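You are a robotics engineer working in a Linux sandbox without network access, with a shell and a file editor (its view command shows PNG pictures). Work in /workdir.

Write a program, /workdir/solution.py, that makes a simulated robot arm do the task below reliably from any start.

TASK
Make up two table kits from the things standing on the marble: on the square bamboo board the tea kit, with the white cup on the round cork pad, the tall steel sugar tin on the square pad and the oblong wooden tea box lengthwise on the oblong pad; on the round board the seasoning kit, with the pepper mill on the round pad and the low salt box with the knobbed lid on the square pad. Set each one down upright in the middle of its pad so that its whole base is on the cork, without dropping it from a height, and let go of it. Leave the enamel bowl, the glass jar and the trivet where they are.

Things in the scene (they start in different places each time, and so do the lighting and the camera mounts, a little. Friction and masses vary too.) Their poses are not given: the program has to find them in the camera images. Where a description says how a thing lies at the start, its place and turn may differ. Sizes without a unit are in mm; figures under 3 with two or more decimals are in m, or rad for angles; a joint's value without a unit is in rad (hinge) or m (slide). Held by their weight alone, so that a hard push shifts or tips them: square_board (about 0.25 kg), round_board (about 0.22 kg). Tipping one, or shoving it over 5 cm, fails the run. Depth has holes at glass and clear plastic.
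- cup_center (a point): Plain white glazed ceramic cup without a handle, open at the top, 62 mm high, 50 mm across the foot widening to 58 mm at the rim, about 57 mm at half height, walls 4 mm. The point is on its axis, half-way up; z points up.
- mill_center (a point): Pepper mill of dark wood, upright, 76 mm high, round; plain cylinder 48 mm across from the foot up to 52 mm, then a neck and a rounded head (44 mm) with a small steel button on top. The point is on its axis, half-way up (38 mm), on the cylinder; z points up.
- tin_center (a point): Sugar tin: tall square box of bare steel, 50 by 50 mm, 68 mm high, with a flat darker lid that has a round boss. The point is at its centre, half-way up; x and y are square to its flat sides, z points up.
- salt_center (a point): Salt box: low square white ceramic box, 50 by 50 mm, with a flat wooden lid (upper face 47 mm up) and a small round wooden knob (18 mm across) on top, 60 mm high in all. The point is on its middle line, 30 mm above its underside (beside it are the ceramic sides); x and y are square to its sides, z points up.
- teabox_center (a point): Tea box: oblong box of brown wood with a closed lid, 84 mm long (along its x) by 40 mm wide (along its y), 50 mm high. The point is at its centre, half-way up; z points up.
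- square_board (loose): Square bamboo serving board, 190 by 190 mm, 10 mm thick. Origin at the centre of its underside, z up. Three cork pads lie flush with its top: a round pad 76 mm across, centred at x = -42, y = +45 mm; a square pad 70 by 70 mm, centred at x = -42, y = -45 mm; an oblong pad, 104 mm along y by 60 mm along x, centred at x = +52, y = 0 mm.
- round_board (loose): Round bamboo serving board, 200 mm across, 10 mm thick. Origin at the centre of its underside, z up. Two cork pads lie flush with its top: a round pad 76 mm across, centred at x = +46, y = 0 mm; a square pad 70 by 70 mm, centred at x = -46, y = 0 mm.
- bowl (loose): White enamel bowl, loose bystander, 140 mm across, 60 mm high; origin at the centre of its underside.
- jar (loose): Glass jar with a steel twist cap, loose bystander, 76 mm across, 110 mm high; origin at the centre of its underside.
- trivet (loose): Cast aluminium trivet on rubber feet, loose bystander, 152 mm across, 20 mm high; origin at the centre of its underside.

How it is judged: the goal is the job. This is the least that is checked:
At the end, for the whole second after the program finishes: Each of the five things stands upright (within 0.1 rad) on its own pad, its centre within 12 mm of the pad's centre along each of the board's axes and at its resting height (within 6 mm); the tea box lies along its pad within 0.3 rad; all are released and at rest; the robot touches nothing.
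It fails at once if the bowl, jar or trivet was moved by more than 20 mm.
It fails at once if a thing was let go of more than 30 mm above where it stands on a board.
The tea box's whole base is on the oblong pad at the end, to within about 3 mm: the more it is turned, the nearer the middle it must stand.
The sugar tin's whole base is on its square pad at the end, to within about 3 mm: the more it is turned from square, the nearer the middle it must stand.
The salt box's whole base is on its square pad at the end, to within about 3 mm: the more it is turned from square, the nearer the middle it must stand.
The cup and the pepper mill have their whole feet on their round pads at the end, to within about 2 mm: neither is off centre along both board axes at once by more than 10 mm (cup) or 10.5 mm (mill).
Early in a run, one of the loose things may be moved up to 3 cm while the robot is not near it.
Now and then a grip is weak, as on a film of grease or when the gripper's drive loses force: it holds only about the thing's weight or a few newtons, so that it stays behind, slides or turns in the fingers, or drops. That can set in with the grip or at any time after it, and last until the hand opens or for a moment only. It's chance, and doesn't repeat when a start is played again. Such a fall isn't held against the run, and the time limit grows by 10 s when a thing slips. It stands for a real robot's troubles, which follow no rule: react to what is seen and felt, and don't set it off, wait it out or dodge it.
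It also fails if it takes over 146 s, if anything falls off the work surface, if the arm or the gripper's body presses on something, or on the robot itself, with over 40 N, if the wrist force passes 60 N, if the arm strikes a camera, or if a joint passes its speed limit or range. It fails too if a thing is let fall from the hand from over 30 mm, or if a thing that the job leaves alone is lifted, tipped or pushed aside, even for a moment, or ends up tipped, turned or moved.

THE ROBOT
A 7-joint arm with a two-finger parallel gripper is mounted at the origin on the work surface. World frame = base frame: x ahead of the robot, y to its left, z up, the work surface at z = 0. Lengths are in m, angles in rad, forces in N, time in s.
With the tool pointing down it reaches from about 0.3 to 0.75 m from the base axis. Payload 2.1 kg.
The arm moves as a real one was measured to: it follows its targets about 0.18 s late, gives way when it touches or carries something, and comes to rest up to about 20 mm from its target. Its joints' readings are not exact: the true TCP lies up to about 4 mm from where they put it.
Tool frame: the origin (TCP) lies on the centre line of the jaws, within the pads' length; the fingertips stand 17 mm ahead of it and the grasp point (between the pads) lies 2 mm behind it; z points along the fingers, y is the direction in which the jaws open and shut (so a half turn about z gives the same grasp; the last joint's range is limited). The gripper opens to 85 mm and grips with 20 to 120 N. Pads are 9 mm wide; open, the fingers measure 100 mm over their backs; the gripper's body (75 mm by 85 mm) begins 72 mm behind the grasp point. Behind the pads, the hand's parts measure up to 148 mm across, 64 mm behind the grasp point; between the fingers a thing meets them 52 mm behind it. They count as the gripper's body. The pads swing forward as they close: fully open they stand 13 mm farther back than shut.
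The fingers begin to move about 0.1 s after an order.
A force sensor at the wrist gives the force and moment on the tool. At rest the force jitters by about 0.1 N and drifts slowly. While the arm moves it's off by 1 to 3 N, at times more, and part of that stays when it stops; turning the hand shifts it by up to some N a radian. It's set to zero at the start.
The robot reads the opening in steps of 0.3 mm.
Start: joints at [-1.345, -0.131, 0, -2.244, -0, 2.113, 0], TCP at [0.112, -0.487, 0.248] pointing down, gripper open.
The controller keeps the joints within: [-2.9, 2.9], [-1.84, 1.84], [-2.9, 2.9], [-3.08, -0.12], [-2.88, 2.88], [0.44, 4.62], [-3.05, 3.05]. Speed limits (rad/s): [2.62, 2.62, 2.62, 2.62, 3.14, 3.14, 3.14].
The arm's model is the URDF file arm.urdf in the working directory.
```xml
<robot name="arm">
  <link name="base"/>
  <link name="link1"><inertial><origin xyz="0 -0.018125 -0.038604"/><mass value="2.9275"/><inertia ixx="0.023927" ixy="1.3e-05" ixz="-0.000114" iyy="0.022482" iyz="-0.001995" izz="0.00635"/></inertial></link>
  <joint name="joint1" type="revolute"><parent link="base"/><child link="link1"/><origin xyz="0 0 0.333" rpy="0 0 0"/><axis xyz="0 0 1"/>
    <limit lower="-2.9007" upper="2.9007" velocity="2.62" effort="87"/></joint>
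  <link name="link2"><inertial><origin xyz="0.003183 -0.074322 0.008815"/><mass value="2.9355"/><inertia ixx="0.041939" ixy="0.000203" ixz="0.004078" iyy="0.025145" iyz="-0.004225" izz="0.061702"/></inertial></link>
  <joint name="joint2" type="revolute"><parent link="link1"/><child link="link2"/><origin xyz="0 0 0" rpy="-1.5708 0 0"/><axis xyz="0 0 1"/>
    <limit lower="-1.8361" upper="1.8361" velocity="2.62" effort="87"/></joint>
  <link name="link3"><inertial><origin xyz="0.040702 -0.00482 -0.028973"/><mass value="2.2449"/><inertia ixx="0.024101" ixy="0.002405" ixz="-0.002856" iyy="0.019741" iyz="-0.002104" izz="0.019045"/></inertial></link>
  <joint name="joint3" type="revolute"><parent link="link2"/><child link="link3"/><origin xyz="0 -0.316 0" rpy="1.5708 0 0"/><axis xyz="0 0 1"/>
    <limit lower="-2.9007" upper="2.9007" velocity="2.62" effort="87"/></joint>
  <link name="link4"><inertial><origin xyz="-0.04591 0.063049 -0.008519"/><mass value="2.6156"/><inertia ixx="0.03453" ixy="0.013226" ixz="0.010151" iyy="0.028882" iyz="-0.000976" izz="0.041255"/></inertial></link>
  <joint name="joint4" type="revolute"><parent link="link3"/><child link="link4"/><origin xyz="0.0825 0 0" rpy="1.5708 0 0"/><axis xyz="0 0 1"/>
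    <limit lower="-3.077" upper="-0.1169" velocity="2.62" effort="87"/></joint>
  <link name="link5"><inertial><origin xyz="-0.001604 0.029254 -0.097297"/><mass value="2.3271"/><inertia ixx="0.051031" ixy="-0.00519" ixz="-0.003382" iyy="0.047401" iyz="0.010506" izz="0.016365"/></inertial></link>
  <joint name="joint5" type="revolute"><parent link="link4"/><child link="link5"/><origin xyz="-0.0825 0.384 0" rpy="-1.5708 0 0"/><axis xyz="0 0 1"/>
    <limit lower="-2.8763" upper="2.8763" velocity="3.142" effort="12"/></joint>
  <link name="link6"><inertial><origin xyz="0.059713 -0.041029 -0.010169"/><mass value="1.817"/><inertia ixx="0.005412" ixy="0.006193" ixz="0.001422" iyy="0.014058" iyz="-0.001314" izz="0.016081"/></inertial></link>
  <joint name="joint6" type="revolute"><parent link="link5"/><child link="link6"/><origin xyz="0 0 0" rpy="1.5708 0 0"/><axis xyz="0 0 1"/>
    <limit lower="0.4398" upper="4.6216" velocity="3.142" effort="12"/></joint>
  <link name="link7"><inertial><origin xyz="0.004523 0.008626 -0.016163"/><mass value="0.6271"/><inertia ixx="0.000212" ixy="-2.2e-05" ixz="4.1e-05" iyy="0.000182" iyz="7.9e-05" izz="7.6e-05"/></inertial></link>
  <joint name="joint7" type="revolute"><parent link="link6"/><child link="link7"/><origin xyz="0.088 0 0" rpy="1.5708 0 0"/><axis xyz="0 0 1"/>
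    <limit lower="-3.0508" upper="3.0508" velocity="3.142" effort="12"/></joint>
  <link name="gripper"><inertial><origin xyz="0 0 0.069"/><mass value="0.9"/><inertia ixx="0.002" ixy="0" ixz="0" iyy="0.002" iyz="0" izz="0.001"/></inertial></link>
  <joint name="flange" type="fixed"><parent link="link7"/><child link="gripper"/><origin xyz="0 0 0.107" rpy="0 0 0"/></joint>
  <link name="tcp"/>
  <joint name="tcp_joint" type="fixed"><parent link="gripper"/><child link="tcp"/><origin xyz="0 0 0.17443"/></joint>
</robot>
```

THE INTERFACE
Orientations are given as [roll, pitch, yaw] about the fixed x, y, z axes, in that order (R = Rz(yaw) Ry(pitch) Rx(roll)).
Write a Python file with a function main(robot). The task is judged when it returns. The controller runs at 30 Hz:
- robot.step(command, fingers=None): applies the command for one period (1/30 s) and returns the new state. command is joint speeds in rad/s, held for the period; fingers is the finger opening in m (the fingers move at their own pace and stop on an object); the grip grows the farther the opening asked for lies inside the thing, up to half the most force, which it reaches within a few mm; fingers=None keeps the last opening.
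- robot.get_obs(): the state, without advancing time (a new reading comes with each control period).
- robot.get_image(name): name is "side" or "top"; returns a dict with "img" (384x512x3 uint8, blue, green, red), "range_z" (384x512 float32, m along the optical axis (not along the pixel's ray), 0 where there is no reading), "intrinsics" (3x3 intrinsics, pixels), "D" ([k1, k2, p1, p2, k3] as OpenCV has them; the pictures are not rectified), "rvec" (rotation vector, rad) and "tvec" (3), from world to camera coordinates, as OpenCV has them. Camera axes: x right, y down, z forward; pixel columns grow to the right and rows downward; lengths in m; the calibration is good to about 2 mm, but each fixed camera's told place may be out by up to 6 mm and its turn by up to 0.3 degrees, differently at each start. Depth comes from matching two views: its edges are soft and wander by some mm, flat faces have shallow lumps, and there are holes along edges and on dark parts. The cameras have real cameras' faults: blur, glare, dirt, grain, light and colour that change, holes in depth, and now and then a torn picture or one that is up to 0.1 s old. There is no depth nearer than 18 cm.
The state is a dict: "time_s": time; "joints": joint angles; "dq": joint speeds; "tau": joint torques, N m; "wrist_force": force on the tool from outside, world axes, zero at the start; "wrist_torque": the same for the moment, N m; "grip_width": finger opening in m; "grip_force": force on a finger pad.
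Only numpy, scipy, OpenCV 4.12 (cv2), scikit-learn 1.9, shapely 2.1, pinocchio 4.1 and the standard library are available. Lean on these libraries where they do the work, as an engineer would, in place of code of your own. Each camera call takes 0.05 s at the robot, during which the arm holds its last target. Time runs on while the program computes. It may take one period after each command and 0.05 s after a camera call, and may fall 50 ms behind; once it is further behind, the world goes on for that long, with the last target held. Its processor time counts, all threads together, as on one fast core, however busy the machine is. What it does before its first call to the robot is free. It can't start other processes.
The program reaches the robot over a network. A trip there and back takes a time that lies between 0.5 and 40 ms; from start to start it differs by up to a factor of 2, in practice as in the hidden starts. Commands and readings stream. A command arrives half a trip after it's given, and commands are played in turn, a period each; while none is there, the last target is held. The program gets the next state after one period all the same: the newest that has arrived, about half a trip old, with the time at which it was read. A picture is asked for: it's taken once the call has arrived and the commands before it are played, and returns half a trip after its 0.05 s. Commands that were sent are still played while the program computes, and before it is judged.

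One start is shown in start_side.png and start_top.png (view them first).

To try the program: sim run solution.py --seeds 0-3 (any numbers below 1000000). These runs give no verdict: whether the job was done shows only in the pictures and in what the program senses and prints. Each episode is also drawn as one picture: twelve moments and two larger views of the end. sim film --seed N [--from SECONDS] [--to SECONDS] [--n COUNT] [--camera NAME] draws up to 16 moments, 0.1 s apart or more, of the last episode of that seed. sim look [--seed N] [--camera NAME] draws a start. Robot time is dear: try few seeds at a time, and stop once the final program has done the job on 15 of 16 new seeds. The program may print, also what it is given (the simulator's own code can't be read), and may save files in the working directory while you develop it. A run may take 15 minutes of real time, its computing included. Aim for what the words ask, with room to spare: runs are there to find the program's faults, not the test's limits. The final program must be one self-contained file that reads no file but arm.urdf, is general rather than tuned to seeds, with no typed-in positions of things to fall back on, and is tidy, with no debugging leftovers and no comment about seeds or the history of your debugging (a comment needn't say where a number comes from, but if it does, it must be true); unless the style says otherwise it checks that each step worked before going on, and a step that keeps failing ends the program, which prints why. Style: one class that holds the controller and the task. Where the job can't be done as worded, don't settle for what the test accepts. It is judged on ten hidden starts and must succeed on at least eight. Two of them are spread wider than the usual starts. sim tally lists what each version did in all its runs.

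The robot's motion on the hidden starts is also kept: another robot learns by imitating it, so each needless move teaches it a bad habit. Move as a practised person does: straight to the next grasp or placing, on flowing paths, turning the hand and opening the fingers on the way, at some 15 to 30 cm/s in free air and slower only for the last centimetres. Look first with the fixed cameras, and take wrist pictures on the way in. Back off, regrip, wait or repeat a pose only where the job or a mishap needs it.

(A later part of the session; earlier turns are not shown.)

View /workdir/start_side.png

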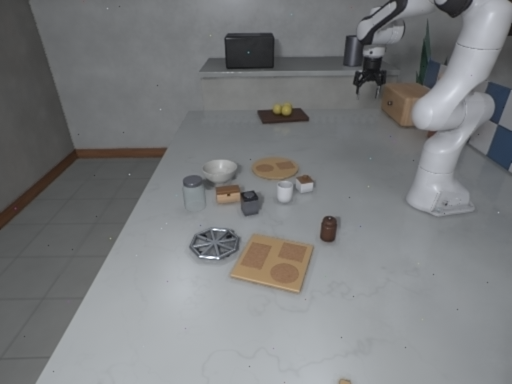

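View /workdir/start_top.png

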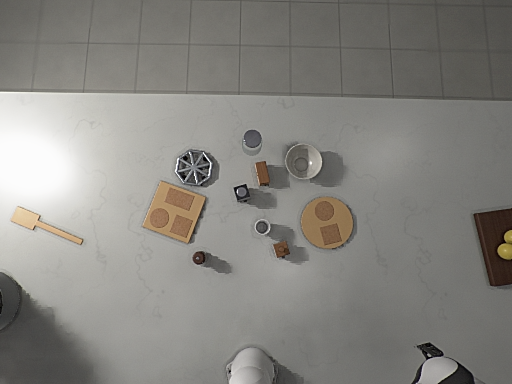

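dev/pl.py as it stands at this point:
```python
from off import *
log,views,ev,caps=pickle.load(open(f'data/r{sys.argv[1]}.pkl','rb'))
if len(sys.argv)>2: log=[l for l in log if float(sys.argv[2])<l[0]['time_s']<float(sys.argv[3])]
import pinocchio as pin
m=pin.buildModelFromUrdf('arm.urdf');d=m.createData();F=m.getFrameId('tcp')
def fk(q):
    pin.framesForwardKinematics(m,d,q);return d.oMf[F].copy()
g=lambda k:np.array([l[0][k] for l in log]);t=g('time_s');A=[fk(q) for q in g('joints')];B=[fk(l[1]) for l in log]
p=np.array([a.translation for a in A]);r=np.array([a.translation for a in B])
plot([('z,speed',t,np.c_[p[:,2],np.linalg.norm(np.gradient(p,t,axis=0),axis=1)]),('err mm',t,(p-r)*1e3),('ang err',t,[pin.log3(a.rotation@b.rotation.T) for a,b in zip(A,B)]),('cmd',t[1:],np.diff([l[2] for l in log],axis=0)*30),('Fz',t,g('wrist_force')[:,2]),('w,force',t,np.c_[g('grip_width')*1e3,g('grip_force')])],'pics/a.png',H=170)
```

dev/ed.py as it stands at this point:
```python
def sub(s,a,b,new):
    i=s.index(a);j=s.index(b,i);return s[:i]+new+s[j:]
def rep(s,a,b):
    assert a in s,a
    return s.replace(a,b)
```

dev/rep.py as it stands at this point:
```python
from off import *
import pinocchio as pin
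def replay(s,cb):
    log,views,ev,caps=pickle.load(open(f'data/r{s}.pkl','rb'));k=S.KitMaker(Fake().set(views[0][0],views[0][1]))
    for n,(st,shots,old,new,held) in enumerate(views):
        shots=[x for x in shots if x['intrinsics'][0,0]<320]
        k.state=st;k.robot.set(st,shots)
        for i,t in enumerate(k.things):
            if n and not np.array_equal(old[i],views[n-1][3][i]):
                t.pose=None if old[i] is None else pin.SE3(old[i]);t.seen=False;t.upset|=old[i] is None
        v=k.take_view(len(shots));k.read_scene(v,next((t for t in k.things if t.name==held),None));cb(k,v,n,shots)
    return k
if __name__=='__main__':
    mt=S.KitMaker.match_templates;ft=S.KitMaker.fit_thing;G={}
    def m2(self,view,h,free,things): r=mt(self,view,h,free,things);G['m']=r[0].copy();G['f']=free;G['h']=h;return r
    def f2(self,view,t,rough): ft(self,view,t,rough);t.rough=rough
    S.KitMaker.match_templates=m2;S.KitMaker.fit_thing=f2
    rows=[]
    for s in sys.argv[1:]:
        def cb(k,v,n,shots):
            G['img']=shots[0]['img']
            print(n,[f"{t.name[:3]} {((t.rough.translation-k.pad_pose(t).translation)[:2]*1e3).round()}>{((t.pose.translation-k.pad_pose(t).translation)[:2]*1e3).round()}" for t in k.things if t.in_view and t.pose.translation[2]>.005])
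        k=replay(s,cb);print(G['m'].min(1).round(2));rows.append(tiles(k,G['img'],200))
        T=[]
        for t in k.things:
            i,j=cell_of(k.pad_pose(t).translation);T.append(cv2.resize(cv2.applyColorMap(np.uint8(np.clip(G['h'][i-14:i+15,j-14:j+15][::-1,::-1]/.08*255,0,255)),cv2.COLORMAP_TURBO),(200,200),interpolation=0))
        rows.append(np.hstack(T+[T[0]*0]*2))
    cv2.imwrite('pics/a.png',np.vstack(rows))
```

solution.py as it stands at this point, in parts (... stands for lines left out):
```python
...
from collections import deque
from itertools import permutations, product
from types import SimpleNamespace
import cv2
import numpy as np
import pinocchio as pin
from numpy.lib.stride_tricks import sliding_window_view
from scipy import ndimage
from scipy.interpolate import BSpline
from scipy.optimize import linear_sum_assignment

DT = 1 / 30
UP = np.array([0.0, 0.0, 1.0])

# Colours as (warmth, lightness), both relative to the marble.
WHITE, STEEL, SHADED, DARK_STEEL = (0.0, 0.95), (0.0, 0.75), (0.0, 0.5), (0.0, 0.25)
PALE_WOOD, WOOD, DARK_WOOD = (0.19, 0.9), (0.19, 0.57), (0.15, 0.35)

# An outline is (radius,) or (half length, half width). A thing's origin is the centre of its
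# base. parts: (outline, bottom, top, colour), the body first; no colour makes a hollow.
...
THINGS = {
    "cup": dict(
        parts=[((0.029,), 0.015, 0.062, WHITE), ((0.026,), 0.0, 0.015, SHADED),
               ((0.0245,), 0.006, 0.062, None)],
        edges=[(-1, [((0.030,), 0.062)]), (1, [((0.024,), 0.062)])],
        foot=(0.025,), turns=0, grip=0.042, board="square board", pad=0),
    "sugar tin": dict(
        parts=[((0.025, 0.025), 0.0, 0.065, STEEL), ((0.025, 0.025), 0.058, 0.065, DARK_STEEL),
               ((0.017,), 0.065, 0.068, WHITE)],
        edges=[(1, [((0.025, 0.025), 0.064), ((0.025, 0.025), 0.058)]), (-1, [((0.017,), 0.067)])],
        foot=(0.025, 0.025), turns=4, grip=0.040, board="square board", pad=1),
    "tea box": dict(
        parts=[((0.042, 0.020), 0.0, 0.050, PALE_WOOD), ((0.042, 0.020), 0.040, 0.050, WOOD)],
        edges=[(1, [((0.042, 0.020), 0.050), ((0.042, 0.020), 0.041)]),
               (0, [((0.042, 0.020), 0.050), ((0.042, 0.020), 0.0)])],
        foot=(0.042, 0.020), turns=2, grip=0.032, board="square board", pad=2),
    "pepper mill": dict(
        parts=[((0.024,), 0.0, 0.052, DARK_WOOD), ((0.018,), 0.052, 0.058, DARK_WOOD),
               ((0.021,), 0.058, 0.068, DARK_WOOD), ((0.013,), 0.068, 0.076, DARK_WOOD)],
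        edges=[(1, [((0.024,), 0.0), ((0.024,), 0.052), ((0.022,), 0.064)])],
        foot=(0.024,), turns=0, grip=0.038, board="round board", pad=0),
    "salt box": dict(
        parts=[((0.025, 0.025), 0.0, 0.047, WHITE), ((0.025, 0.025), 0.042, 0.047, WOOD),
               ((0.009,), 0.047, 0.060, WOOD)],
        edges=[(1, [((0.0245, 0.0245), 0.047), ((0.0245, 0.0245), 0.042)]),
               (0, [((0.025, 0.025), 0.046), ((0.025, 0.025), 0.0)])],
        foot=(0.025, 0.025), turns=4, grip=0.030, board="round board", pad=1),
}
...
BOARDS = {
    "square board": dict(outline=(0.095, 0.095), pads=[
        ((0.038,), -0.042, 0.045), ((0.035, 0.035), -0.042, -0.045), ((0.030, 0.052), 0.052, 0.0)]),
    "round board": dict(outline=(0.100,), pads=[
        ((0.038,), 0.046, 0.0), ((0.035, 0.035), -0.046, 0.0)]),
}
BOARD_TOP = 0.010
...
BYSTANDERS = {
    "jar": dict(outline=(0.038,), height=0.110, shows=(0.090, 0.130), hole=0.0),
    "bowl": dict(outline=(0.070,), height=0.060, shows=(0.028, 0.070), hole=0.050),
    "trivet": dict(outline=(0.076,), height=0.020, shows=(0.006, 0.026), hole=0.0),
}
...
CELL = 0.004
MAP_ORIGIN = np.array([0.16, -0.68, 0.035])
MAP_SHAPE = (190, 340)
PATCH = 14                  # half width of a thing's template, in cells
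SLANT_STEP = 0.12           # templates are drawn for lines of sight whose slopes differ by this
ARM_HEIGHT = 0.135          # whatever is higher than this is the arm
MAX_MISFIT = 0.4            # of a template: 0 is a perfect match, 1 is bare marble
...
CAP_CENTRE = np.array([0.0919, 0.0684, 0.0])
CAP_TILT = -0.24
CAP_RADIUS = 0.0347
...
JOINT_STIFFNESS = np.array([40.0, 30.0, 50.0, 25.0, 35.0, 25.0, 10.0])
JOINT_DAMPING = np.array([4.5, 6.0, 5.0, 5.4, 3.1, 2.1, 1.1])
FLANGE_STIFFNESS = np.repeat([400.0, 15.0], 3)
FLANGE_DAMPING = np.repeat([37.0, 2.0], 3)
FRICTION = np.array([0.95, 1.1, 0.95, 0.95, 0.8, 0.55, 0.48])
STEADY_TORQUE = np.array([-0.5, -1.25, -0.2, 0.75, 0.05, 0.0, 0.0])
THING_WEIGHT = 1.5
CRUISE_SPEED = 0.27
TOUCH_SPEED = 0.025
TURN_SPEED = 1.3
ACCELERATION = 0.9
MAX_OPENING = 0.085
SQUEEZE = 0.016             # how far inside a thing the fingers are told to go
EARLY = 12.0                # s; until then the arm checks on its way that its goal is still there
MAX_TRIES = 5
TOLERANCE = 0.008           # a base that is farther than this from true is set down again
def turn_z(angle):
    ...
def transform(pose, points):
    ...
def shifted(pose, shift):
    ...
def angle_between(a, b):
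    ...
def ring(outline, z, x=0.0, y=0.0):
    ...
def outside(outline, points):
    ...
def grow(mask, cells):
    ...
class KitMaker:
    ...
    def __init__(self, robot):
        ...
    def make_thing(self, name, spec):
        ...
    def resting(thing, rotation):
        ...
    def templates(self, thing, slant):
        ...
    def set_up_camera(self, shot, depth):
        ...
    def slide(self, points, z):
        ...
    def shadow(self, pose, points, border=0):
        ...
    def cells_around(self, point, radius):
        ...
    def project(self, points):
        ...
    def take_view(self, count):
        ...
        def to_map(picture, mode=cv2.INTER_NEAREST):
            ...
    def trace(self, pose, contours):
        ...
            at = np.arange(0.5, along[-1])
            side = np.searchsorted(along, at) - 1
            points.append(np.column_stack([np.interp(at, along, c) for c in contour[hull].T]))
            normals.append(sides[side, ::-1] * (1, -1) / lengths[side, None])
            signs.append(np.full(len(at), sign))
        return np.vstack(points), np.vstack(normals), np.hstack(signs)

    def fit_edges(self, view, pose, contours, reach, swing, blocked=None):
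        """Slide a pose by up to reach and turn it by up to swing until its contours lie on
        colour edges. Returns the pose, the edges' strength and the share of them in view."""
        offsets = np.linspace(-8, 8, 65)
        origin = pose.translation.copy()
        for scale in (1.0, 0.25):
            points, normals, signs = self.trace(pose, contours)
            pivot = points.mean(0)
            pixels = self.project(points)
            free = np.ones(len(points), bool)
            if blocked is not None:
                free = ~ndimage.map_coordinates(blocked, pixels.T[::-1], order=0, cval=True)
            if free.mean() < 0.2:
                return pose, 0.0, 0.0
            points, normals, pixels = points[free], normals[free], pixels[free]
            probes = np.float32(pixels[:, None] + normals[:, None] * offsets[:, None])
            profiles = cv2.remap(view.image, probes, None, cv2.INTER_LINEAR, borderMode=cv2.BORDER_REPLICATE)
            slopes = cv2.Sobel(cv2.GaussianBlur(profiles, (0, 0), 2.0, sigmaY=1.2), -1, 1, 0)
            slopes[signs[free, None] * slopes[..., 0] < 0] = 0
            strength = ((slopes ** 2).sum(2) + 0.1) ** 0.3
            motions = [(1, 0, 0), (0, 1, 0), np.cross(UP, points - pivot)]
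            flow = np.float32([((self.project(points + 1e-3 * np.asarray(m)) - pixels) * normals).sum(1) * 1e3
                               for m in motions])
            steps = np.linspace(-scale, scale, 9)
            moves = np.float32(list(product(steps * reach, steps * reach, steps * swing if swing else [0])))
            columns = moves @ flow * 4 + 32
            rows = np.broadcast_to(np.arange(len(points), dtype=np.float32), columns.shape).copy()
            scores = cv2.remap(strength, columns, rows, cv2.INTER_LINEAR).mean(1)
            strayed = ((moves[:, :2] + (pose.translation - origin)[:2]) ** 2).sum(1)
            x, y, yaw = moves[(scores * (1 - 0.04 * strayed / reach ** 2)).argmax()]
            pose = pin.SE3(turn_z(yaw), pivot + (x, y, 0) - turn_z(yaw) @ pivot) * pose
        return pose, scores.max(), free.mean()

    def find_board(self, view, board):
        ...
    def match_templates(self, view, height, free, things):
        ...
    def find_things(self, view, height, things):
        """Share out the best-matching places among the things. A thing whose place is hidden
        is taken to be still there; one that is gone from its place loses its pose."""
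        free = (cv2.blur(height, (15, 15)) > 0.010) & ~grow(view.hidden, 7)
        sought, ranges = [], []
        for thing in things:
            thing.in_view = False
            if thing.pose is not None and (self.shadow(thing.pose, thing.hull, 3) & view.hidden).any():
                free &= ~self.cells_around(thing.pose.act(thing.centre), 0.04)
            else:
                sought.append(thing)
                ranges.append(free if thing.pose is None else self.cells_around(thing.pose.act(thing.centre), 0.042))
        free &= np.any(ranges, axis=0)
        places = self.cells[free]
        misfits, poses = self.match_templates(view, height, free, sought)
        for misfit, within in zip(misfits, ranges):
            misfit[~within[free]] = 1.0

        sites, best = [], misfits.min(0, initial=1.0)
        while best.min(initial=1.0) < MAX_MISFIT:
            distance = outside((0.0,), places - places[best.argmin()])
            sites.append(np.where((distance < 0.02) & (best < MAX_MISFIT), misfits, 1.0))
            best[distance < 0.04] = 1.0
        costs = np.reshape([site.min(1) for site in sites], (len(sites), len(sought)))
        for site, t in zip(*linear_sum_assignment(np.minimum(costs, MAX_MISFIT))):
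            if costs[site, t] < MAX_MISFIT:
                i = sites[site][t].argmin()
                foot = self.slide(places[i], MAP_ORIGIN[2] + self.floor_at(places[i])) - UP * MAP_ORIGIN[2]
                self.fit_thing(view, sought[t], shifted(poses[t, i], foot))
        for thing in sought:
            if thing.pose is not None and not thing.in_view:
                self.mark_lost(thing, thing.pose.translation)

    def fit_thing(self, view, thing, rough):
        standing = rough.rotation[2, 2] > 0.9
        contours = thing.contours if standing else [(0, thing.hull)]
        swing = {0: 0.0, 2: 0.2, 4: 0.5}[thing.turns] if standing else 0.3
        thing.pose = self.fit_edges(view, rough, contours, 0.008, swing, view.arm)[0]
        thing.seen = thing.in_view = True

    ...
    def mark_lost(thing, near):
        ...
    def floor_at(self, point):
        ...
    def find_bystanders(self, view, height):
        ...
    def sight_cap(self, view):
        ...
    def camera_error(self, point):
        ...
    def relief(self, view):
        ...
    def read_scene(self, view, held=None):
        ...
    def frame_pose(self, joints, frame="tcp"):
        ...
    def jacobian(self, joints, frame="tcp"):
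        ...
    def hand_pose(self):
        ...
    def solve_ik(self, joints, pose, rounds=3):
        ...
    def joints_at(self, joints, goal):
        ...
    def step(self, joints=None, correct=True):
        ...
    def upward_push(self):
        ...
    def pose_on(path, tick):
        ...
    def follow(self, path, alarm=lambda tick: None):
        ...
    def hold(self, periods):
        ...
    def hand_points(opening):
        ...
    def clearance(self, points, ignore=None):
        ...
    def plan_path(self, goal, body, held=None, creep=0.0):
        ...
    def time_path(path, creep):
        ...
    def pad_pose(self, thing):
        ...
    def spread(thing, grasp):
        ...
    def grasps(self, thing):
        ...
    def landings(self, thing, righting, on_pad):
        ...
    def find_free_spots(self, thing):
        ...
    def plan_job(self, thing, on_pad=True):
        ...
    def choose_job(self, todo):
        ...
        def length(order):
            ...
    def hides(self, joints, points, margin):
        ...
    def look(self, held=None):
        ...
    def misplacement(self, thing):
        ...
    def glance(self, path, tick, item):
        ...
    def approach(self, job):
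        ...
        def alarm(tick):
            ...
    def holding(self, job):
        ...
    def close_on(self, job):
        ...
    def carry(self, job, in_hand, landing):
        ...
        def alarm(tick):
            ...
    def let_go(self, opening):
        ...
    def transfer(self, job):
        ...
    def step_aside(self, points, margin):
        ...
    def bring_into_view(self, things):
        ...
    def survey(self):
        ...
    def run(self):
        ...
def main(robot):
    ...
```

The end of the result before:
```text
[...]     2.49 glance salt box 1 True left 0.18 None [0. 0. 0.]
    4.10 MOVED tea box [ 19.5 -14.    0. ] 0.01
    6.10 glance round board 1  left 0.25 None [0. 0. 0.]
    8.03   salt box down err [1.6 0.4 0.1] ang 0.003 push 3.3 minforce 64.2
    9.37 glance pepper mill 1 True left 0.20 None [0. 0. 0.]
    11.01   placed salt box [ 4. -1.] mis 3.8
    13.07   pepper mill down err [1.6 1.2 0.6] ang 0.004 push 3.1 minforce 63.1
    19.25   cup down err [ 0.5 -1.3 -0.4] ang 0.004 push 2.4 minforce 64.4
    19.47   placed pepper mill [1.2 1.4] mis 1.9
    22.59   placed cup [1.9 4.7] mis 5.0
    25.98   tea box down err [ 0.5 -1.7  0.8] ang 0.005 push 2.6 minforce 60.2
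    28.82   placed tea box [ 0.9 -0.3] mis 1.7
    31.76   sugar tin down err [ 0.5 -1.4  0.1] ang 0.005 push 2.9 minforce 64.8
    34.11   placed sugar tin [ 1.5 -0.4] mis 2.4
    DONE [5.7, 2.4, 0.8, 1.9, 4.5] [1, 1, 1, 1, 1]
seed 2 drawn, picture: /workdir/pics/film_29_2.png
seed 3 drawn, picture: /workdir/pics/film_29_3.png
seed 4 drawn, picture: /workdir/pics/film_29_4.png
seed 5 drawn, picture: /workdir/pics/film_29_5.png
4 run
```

```bash
cd /workdir; sed -i "s/;rows.append(tiles(k,G\['img'\],200))/;rows.append(tiles(k,G['img'],200));continue/" dev/rep.py; python3 dev/rep.py 2 4 5 >/dev/null; cp pics/a.png pics/b.png; python3 dev/pl.py 3 0 21
```

View /workdir/pics/film_29_4.png

View /workdir/pics/b.png

View /workdir/pics/a.png

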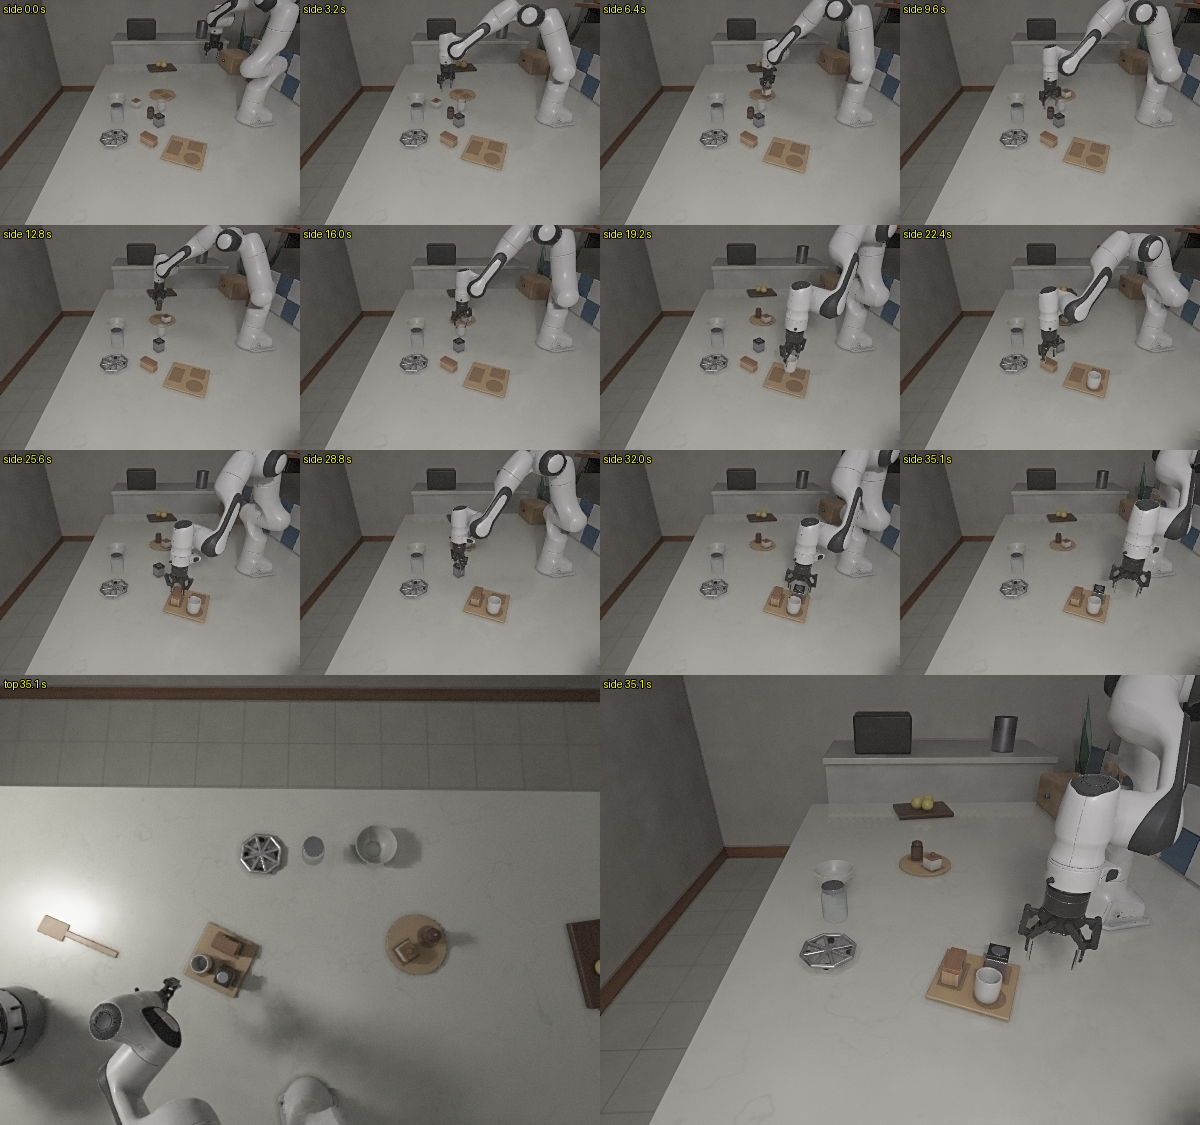

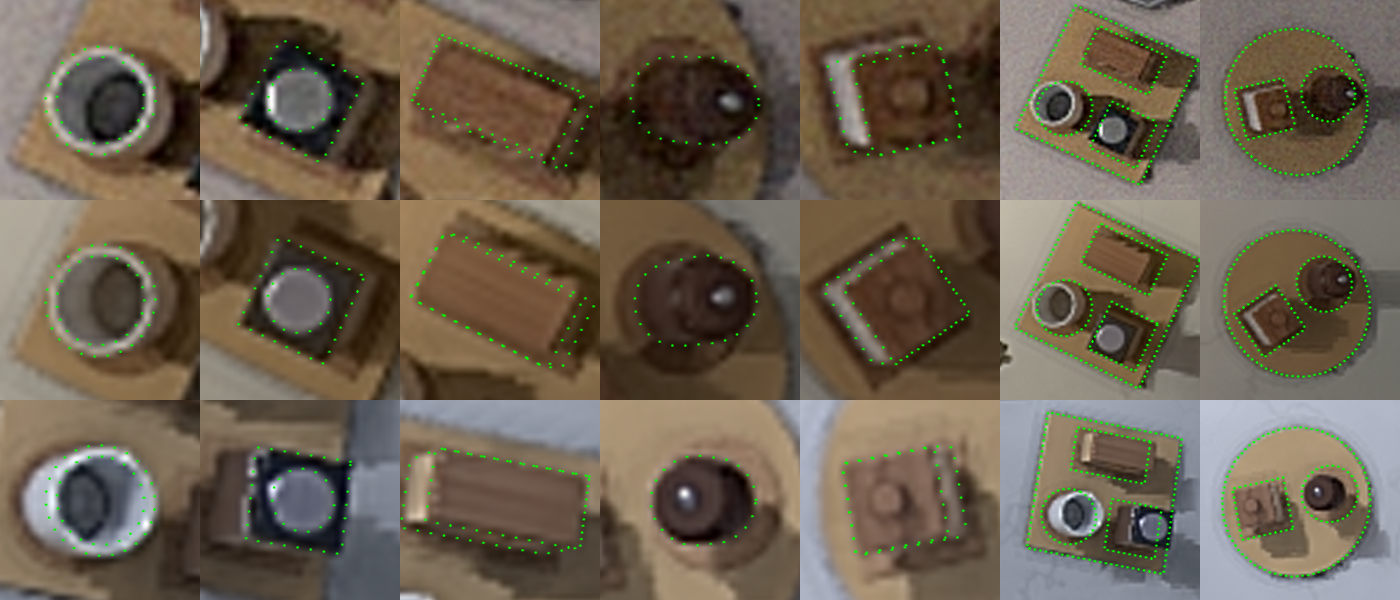

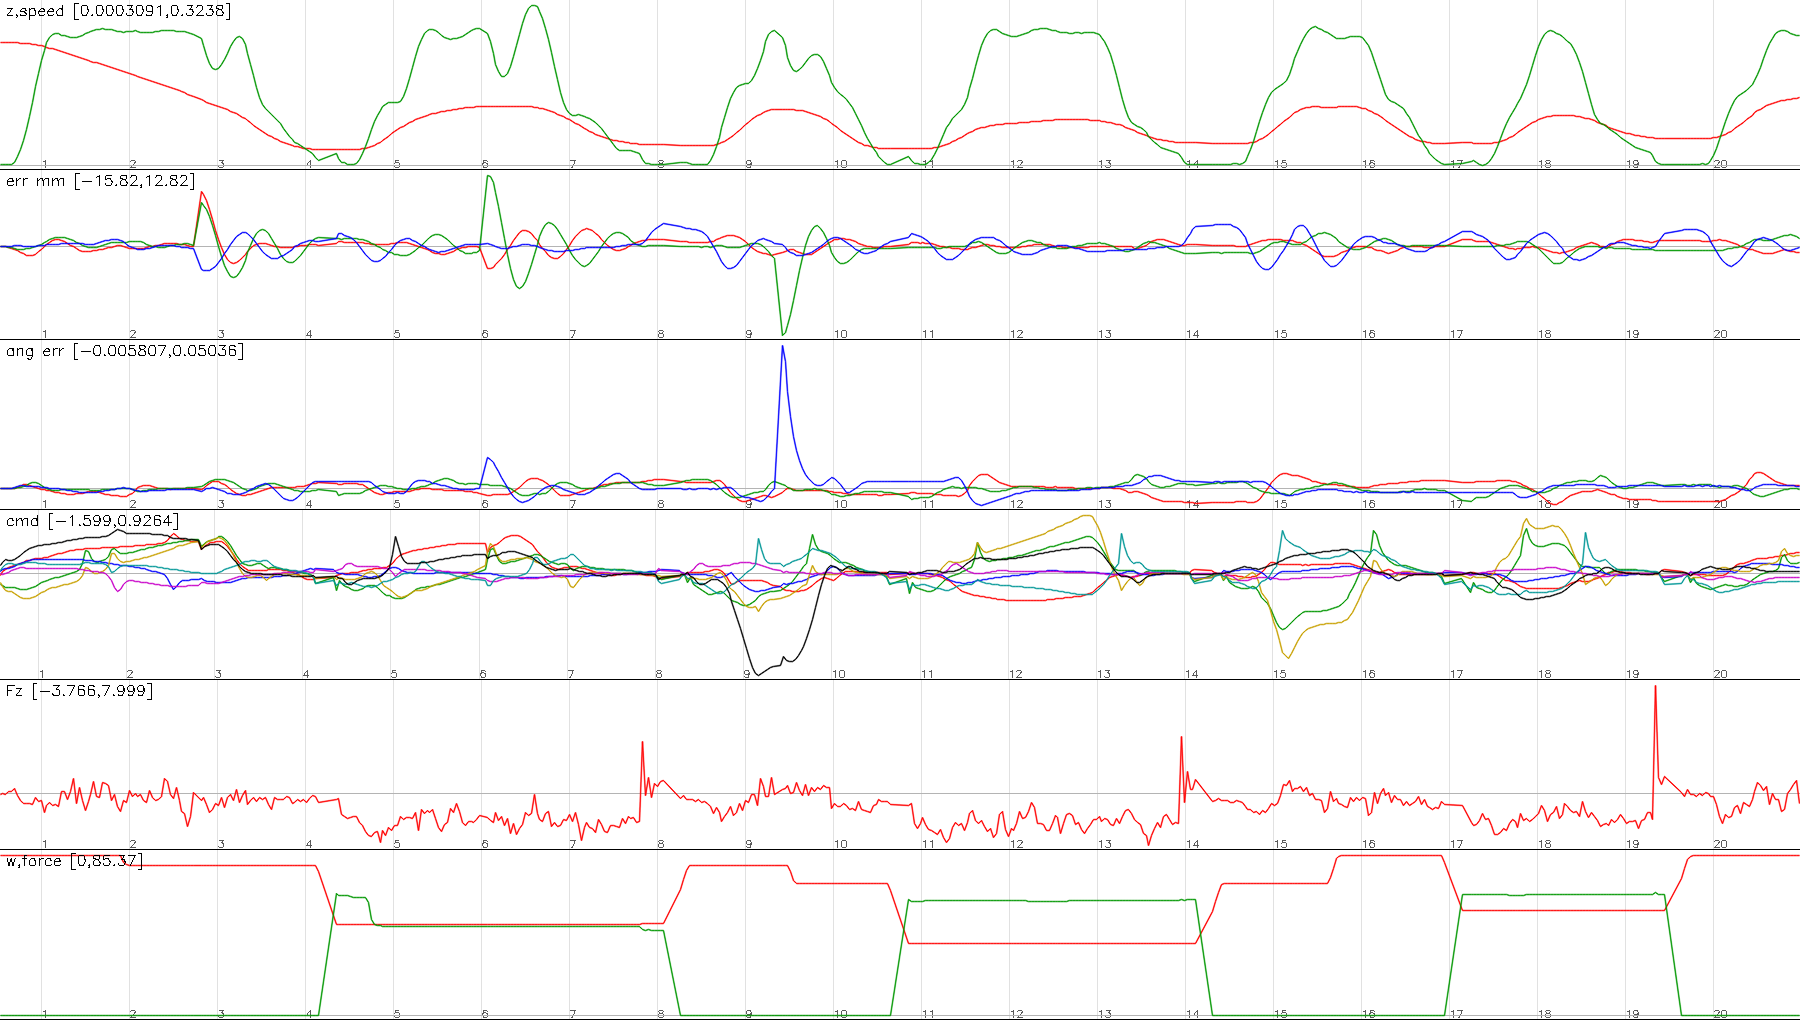

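```bash
cd /workdir; python3 - <<'E'
import sys;sys.path.insert(0,'dev')
from ed import *
s=open('solution.py').read()
s=rep(s,"""                i = sites[site][t].argmin()
                foot = self.slide(places[i], MAP_ORIGIN[2] + self.floor_at(places[i])) - UP * MAP_ORIGIN[2]
                self.fit_thing(view, sought[t], shifted(poses[t, i], foot))
""","""                misfit = sites[site][t]
                place = np.average(places, axis=0, weights=np.exp(-misfit / 0.015))
                foot = self.slide(place, MAP_ORIGIN[2] + self.floor_at(place)) - UP * MAP_ORIGIN[2]
                self.fit_thing(view, sought[t], shifted(poses[t, misfit.argmin()], foot))
""")
s=rep(s,"swing, blocked=None):","swing, blocked=None, pull=0.04):").replace("1 - 0.04 * strayed","1 - pull * strayed")
s=rep(s,"colour edges. Returns the pose, the edges' strength and the share of them in view.","colour edges; pull favours the place given. Returns the pose, the edges' strength and\n        the share of them in view.")
s=rep(s,"        thing.pose = self.fit_edges(view, rough, contours, 0.008, swing, view.arm)[0]","        pull = PULL if self.floor_at(rough.translation) else 0.06     # the pads' own edges mislead\n        thing.pose = self.fit_edges(view, rough, contours, 0.008, swing, view.arm, pull)[0]")
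s=rep(s,"DT = 1 / 30\n","DT = 1 / 30\nPULL = 0.3\n")
open('solution.py','w').write(s)
E
cat > dev/v10.py <<'E'
from rep import *
np.set_printoptions(precision=1,suppress=True,linewidth=200)
ft=S.KitMaker.fit_thing
def f2(self,view,t,rough):
    t.all=[rough]
    for S.PULL in (.06,.6,.3): ft(self,view,t,rough);t.all.append(t.pose)
S.KitMaker.fit_thing=f2
for s in sys.argv[1:]:
    M={}
    def cb(k,v,n,shots):
        for t in k.things:
            if t.in_view and t.pose.translation[2]>.005: M.setdefault(t.name,[]).append([(p.translation-k.pad_pose(t).translation)[:2]*1e3 for p in t.all])
    replay(s,cb)
    for n in sorted(M): a=np.array(M[n]);print(s,n[:4],*np.median(a,0),'ptp',np.ptp(a,axis=0).max(1))
T=[]
for s in range(16):
    d=load(s);k=S.KitMaker(Fake().set(d['obs'],d['top']));k.read_scene(k.take_view(4));t=k.things[0]
    img=cv2.normalize(np.mean([i['img'] for i in d['top']],0),None,0,255,cv2.NORM_MINMAX).astype('u1')
    a=tile(k,img,t.pose,[(0,S.ring((.027,),.062))],28,220);cv2.putText(a,str((t.pose.translation-t.all[0].translation)[:2]*1e3),(3,15),0,.5,(0,0,255));T.append(a)
cv2.imwrite('pics/a.png',np.vstack([np.hstack(T[:8]),np.hstack(T[8:])]))
E
python3 dev/v10.py 0 2 3 4 5
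```

View /workdir/pics/a.png

```text
0 cup [0.3 2.6] [0.3 1.1] [0.3 1.6] [0.3 1.6] ptp [0.2 0.8 0.2 0.2]
0 pepp [3.1 0.6] [2.6 1.5] [2.8 1.5] [2.7 1.5] ptp [2.2 1.  1.  0.7]
0 salt [5.6 1.7] [4.8 0.6] [5.1 1.1] [5.1 0.9] ptp [1.7 1.  1.  1. ]
0 suga [2.3 1. ] [2.5 3. ] [2.5 2.5] [2.5 3. ] ptp [1.7 0.4 0.8 0.5]
0 tea  [1.  1.2] [-1.  -0.8] [-0.  -0.3] [-0.7 -0.3] ptp [1.2 4.8 2.2 2. ]
2 cup [-1.9  1.3] [-1.  1.] [-1.  1.] [-1.  1.] ptp [0.9 0.4 0.5 0.4]
2 pepp [0.1 0.2] [1.6 2.2] [1.1 1.7] [1.1 2.2] ptp [0. 0. 0. 0.]
2 salt [2.  1.1] [-1.9 -0.9] [2.1 0.1] [2.1 0.1] ptp [0. 0. 0. 0.]
2 suga [-3.   2.9] [0.2 2.9] [-0.7  2.8] [-0.2  2.8] ptp [1.8 0.8 0.9 0.8]
2 tea  [ 2.  -0.1] [ 4.5 -1.7] [ 3.9 -1.1] [ 4.3 -1.3] ptp [1.4 1.  0.8 0.8]
3 cup [ 3.4 -2.8] [2.7 0.2] [ 2.7 -0.7] [ 2.7 -0.2] ptp [1.3 0.7 0.9 0.9]
3 pepp [ 2.1 -0.4] [ 1.9 -0.4] [ 2.1 -0.4] [ 2.1 -0.4] ptp [0.2 0.6 0.2 0.2]
3 salt [3.2 1.8] [3.2 0.3] [3.  0.7] [3.  0.6] ptp [1.9 1.1 0.9 0.6]
3 suga [ 1.6 -0.4] [ 2.6 -0.4] [ 2.6 -0.4] [ 2.6 -0.4] ptp [0. 0. 0. 0.]
3 tea  [2.7 2.5] [2.6 0.9] [2.6 1.5] [2.6 1.4] ptp [1.4 1.  0.8 0.6]
4 cup [ 5.7 -4.2] [ 5.7 -3.2] [ 5.7 -3.5] [ 5.7 -3.5] ptp [0.4 0.4 0.2 0.2]
4 pepp [2.8 1.2] [2.1 1.9] [2.3 1.8] [2.1 1.8] ptp [2.1 0.5 0.6 1. ]
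4 salt [2.8 2.3] [2.9 2.1] [2.9 2.1] [2.9 2.1] ptp [1.2 0.6 0.6 0.6]
4 suga [2.3 1.4] [1.3 1.4] [1.8 1.4] [1.3 1.4] ptp [0. 0. 0. 0.]
4 tea  [1.4 0.8] [-5.2  1.3] [2.5 0.8] [-1.6  0.8] ptp [0. 0. 0. 0.]
5 cup [2.4 1.7] [2.1 4.7] [2.1 3.9] [2.1 4.4] ptp [1.5 0.1 0.4 0.4]
5 pepp [2.7 1.8] [0.9 1.7] [1.6 1.7] [1.4 1.6] ptp [2.  1.  0.5 0.8]
5 salt [4.3 0.8] [ 4.  -1.2] [ 4.1 -0.7] [ 4. -1.] ptp [1.8 0.5 0.7 0.5]
5 suga [-0.3  1.3] [ 1.7 -0.7] [ 1.2 -0.2] [ 1.2 -0.2] ptp [0. 0. 0. 0.]
5 tea  [ 1.2 -1.2] [ 0.7 -0.2] [ 0.7 -0.7] [ 0.7 -0.7] ptp [0.6 0.6 0.6 0.6]
```

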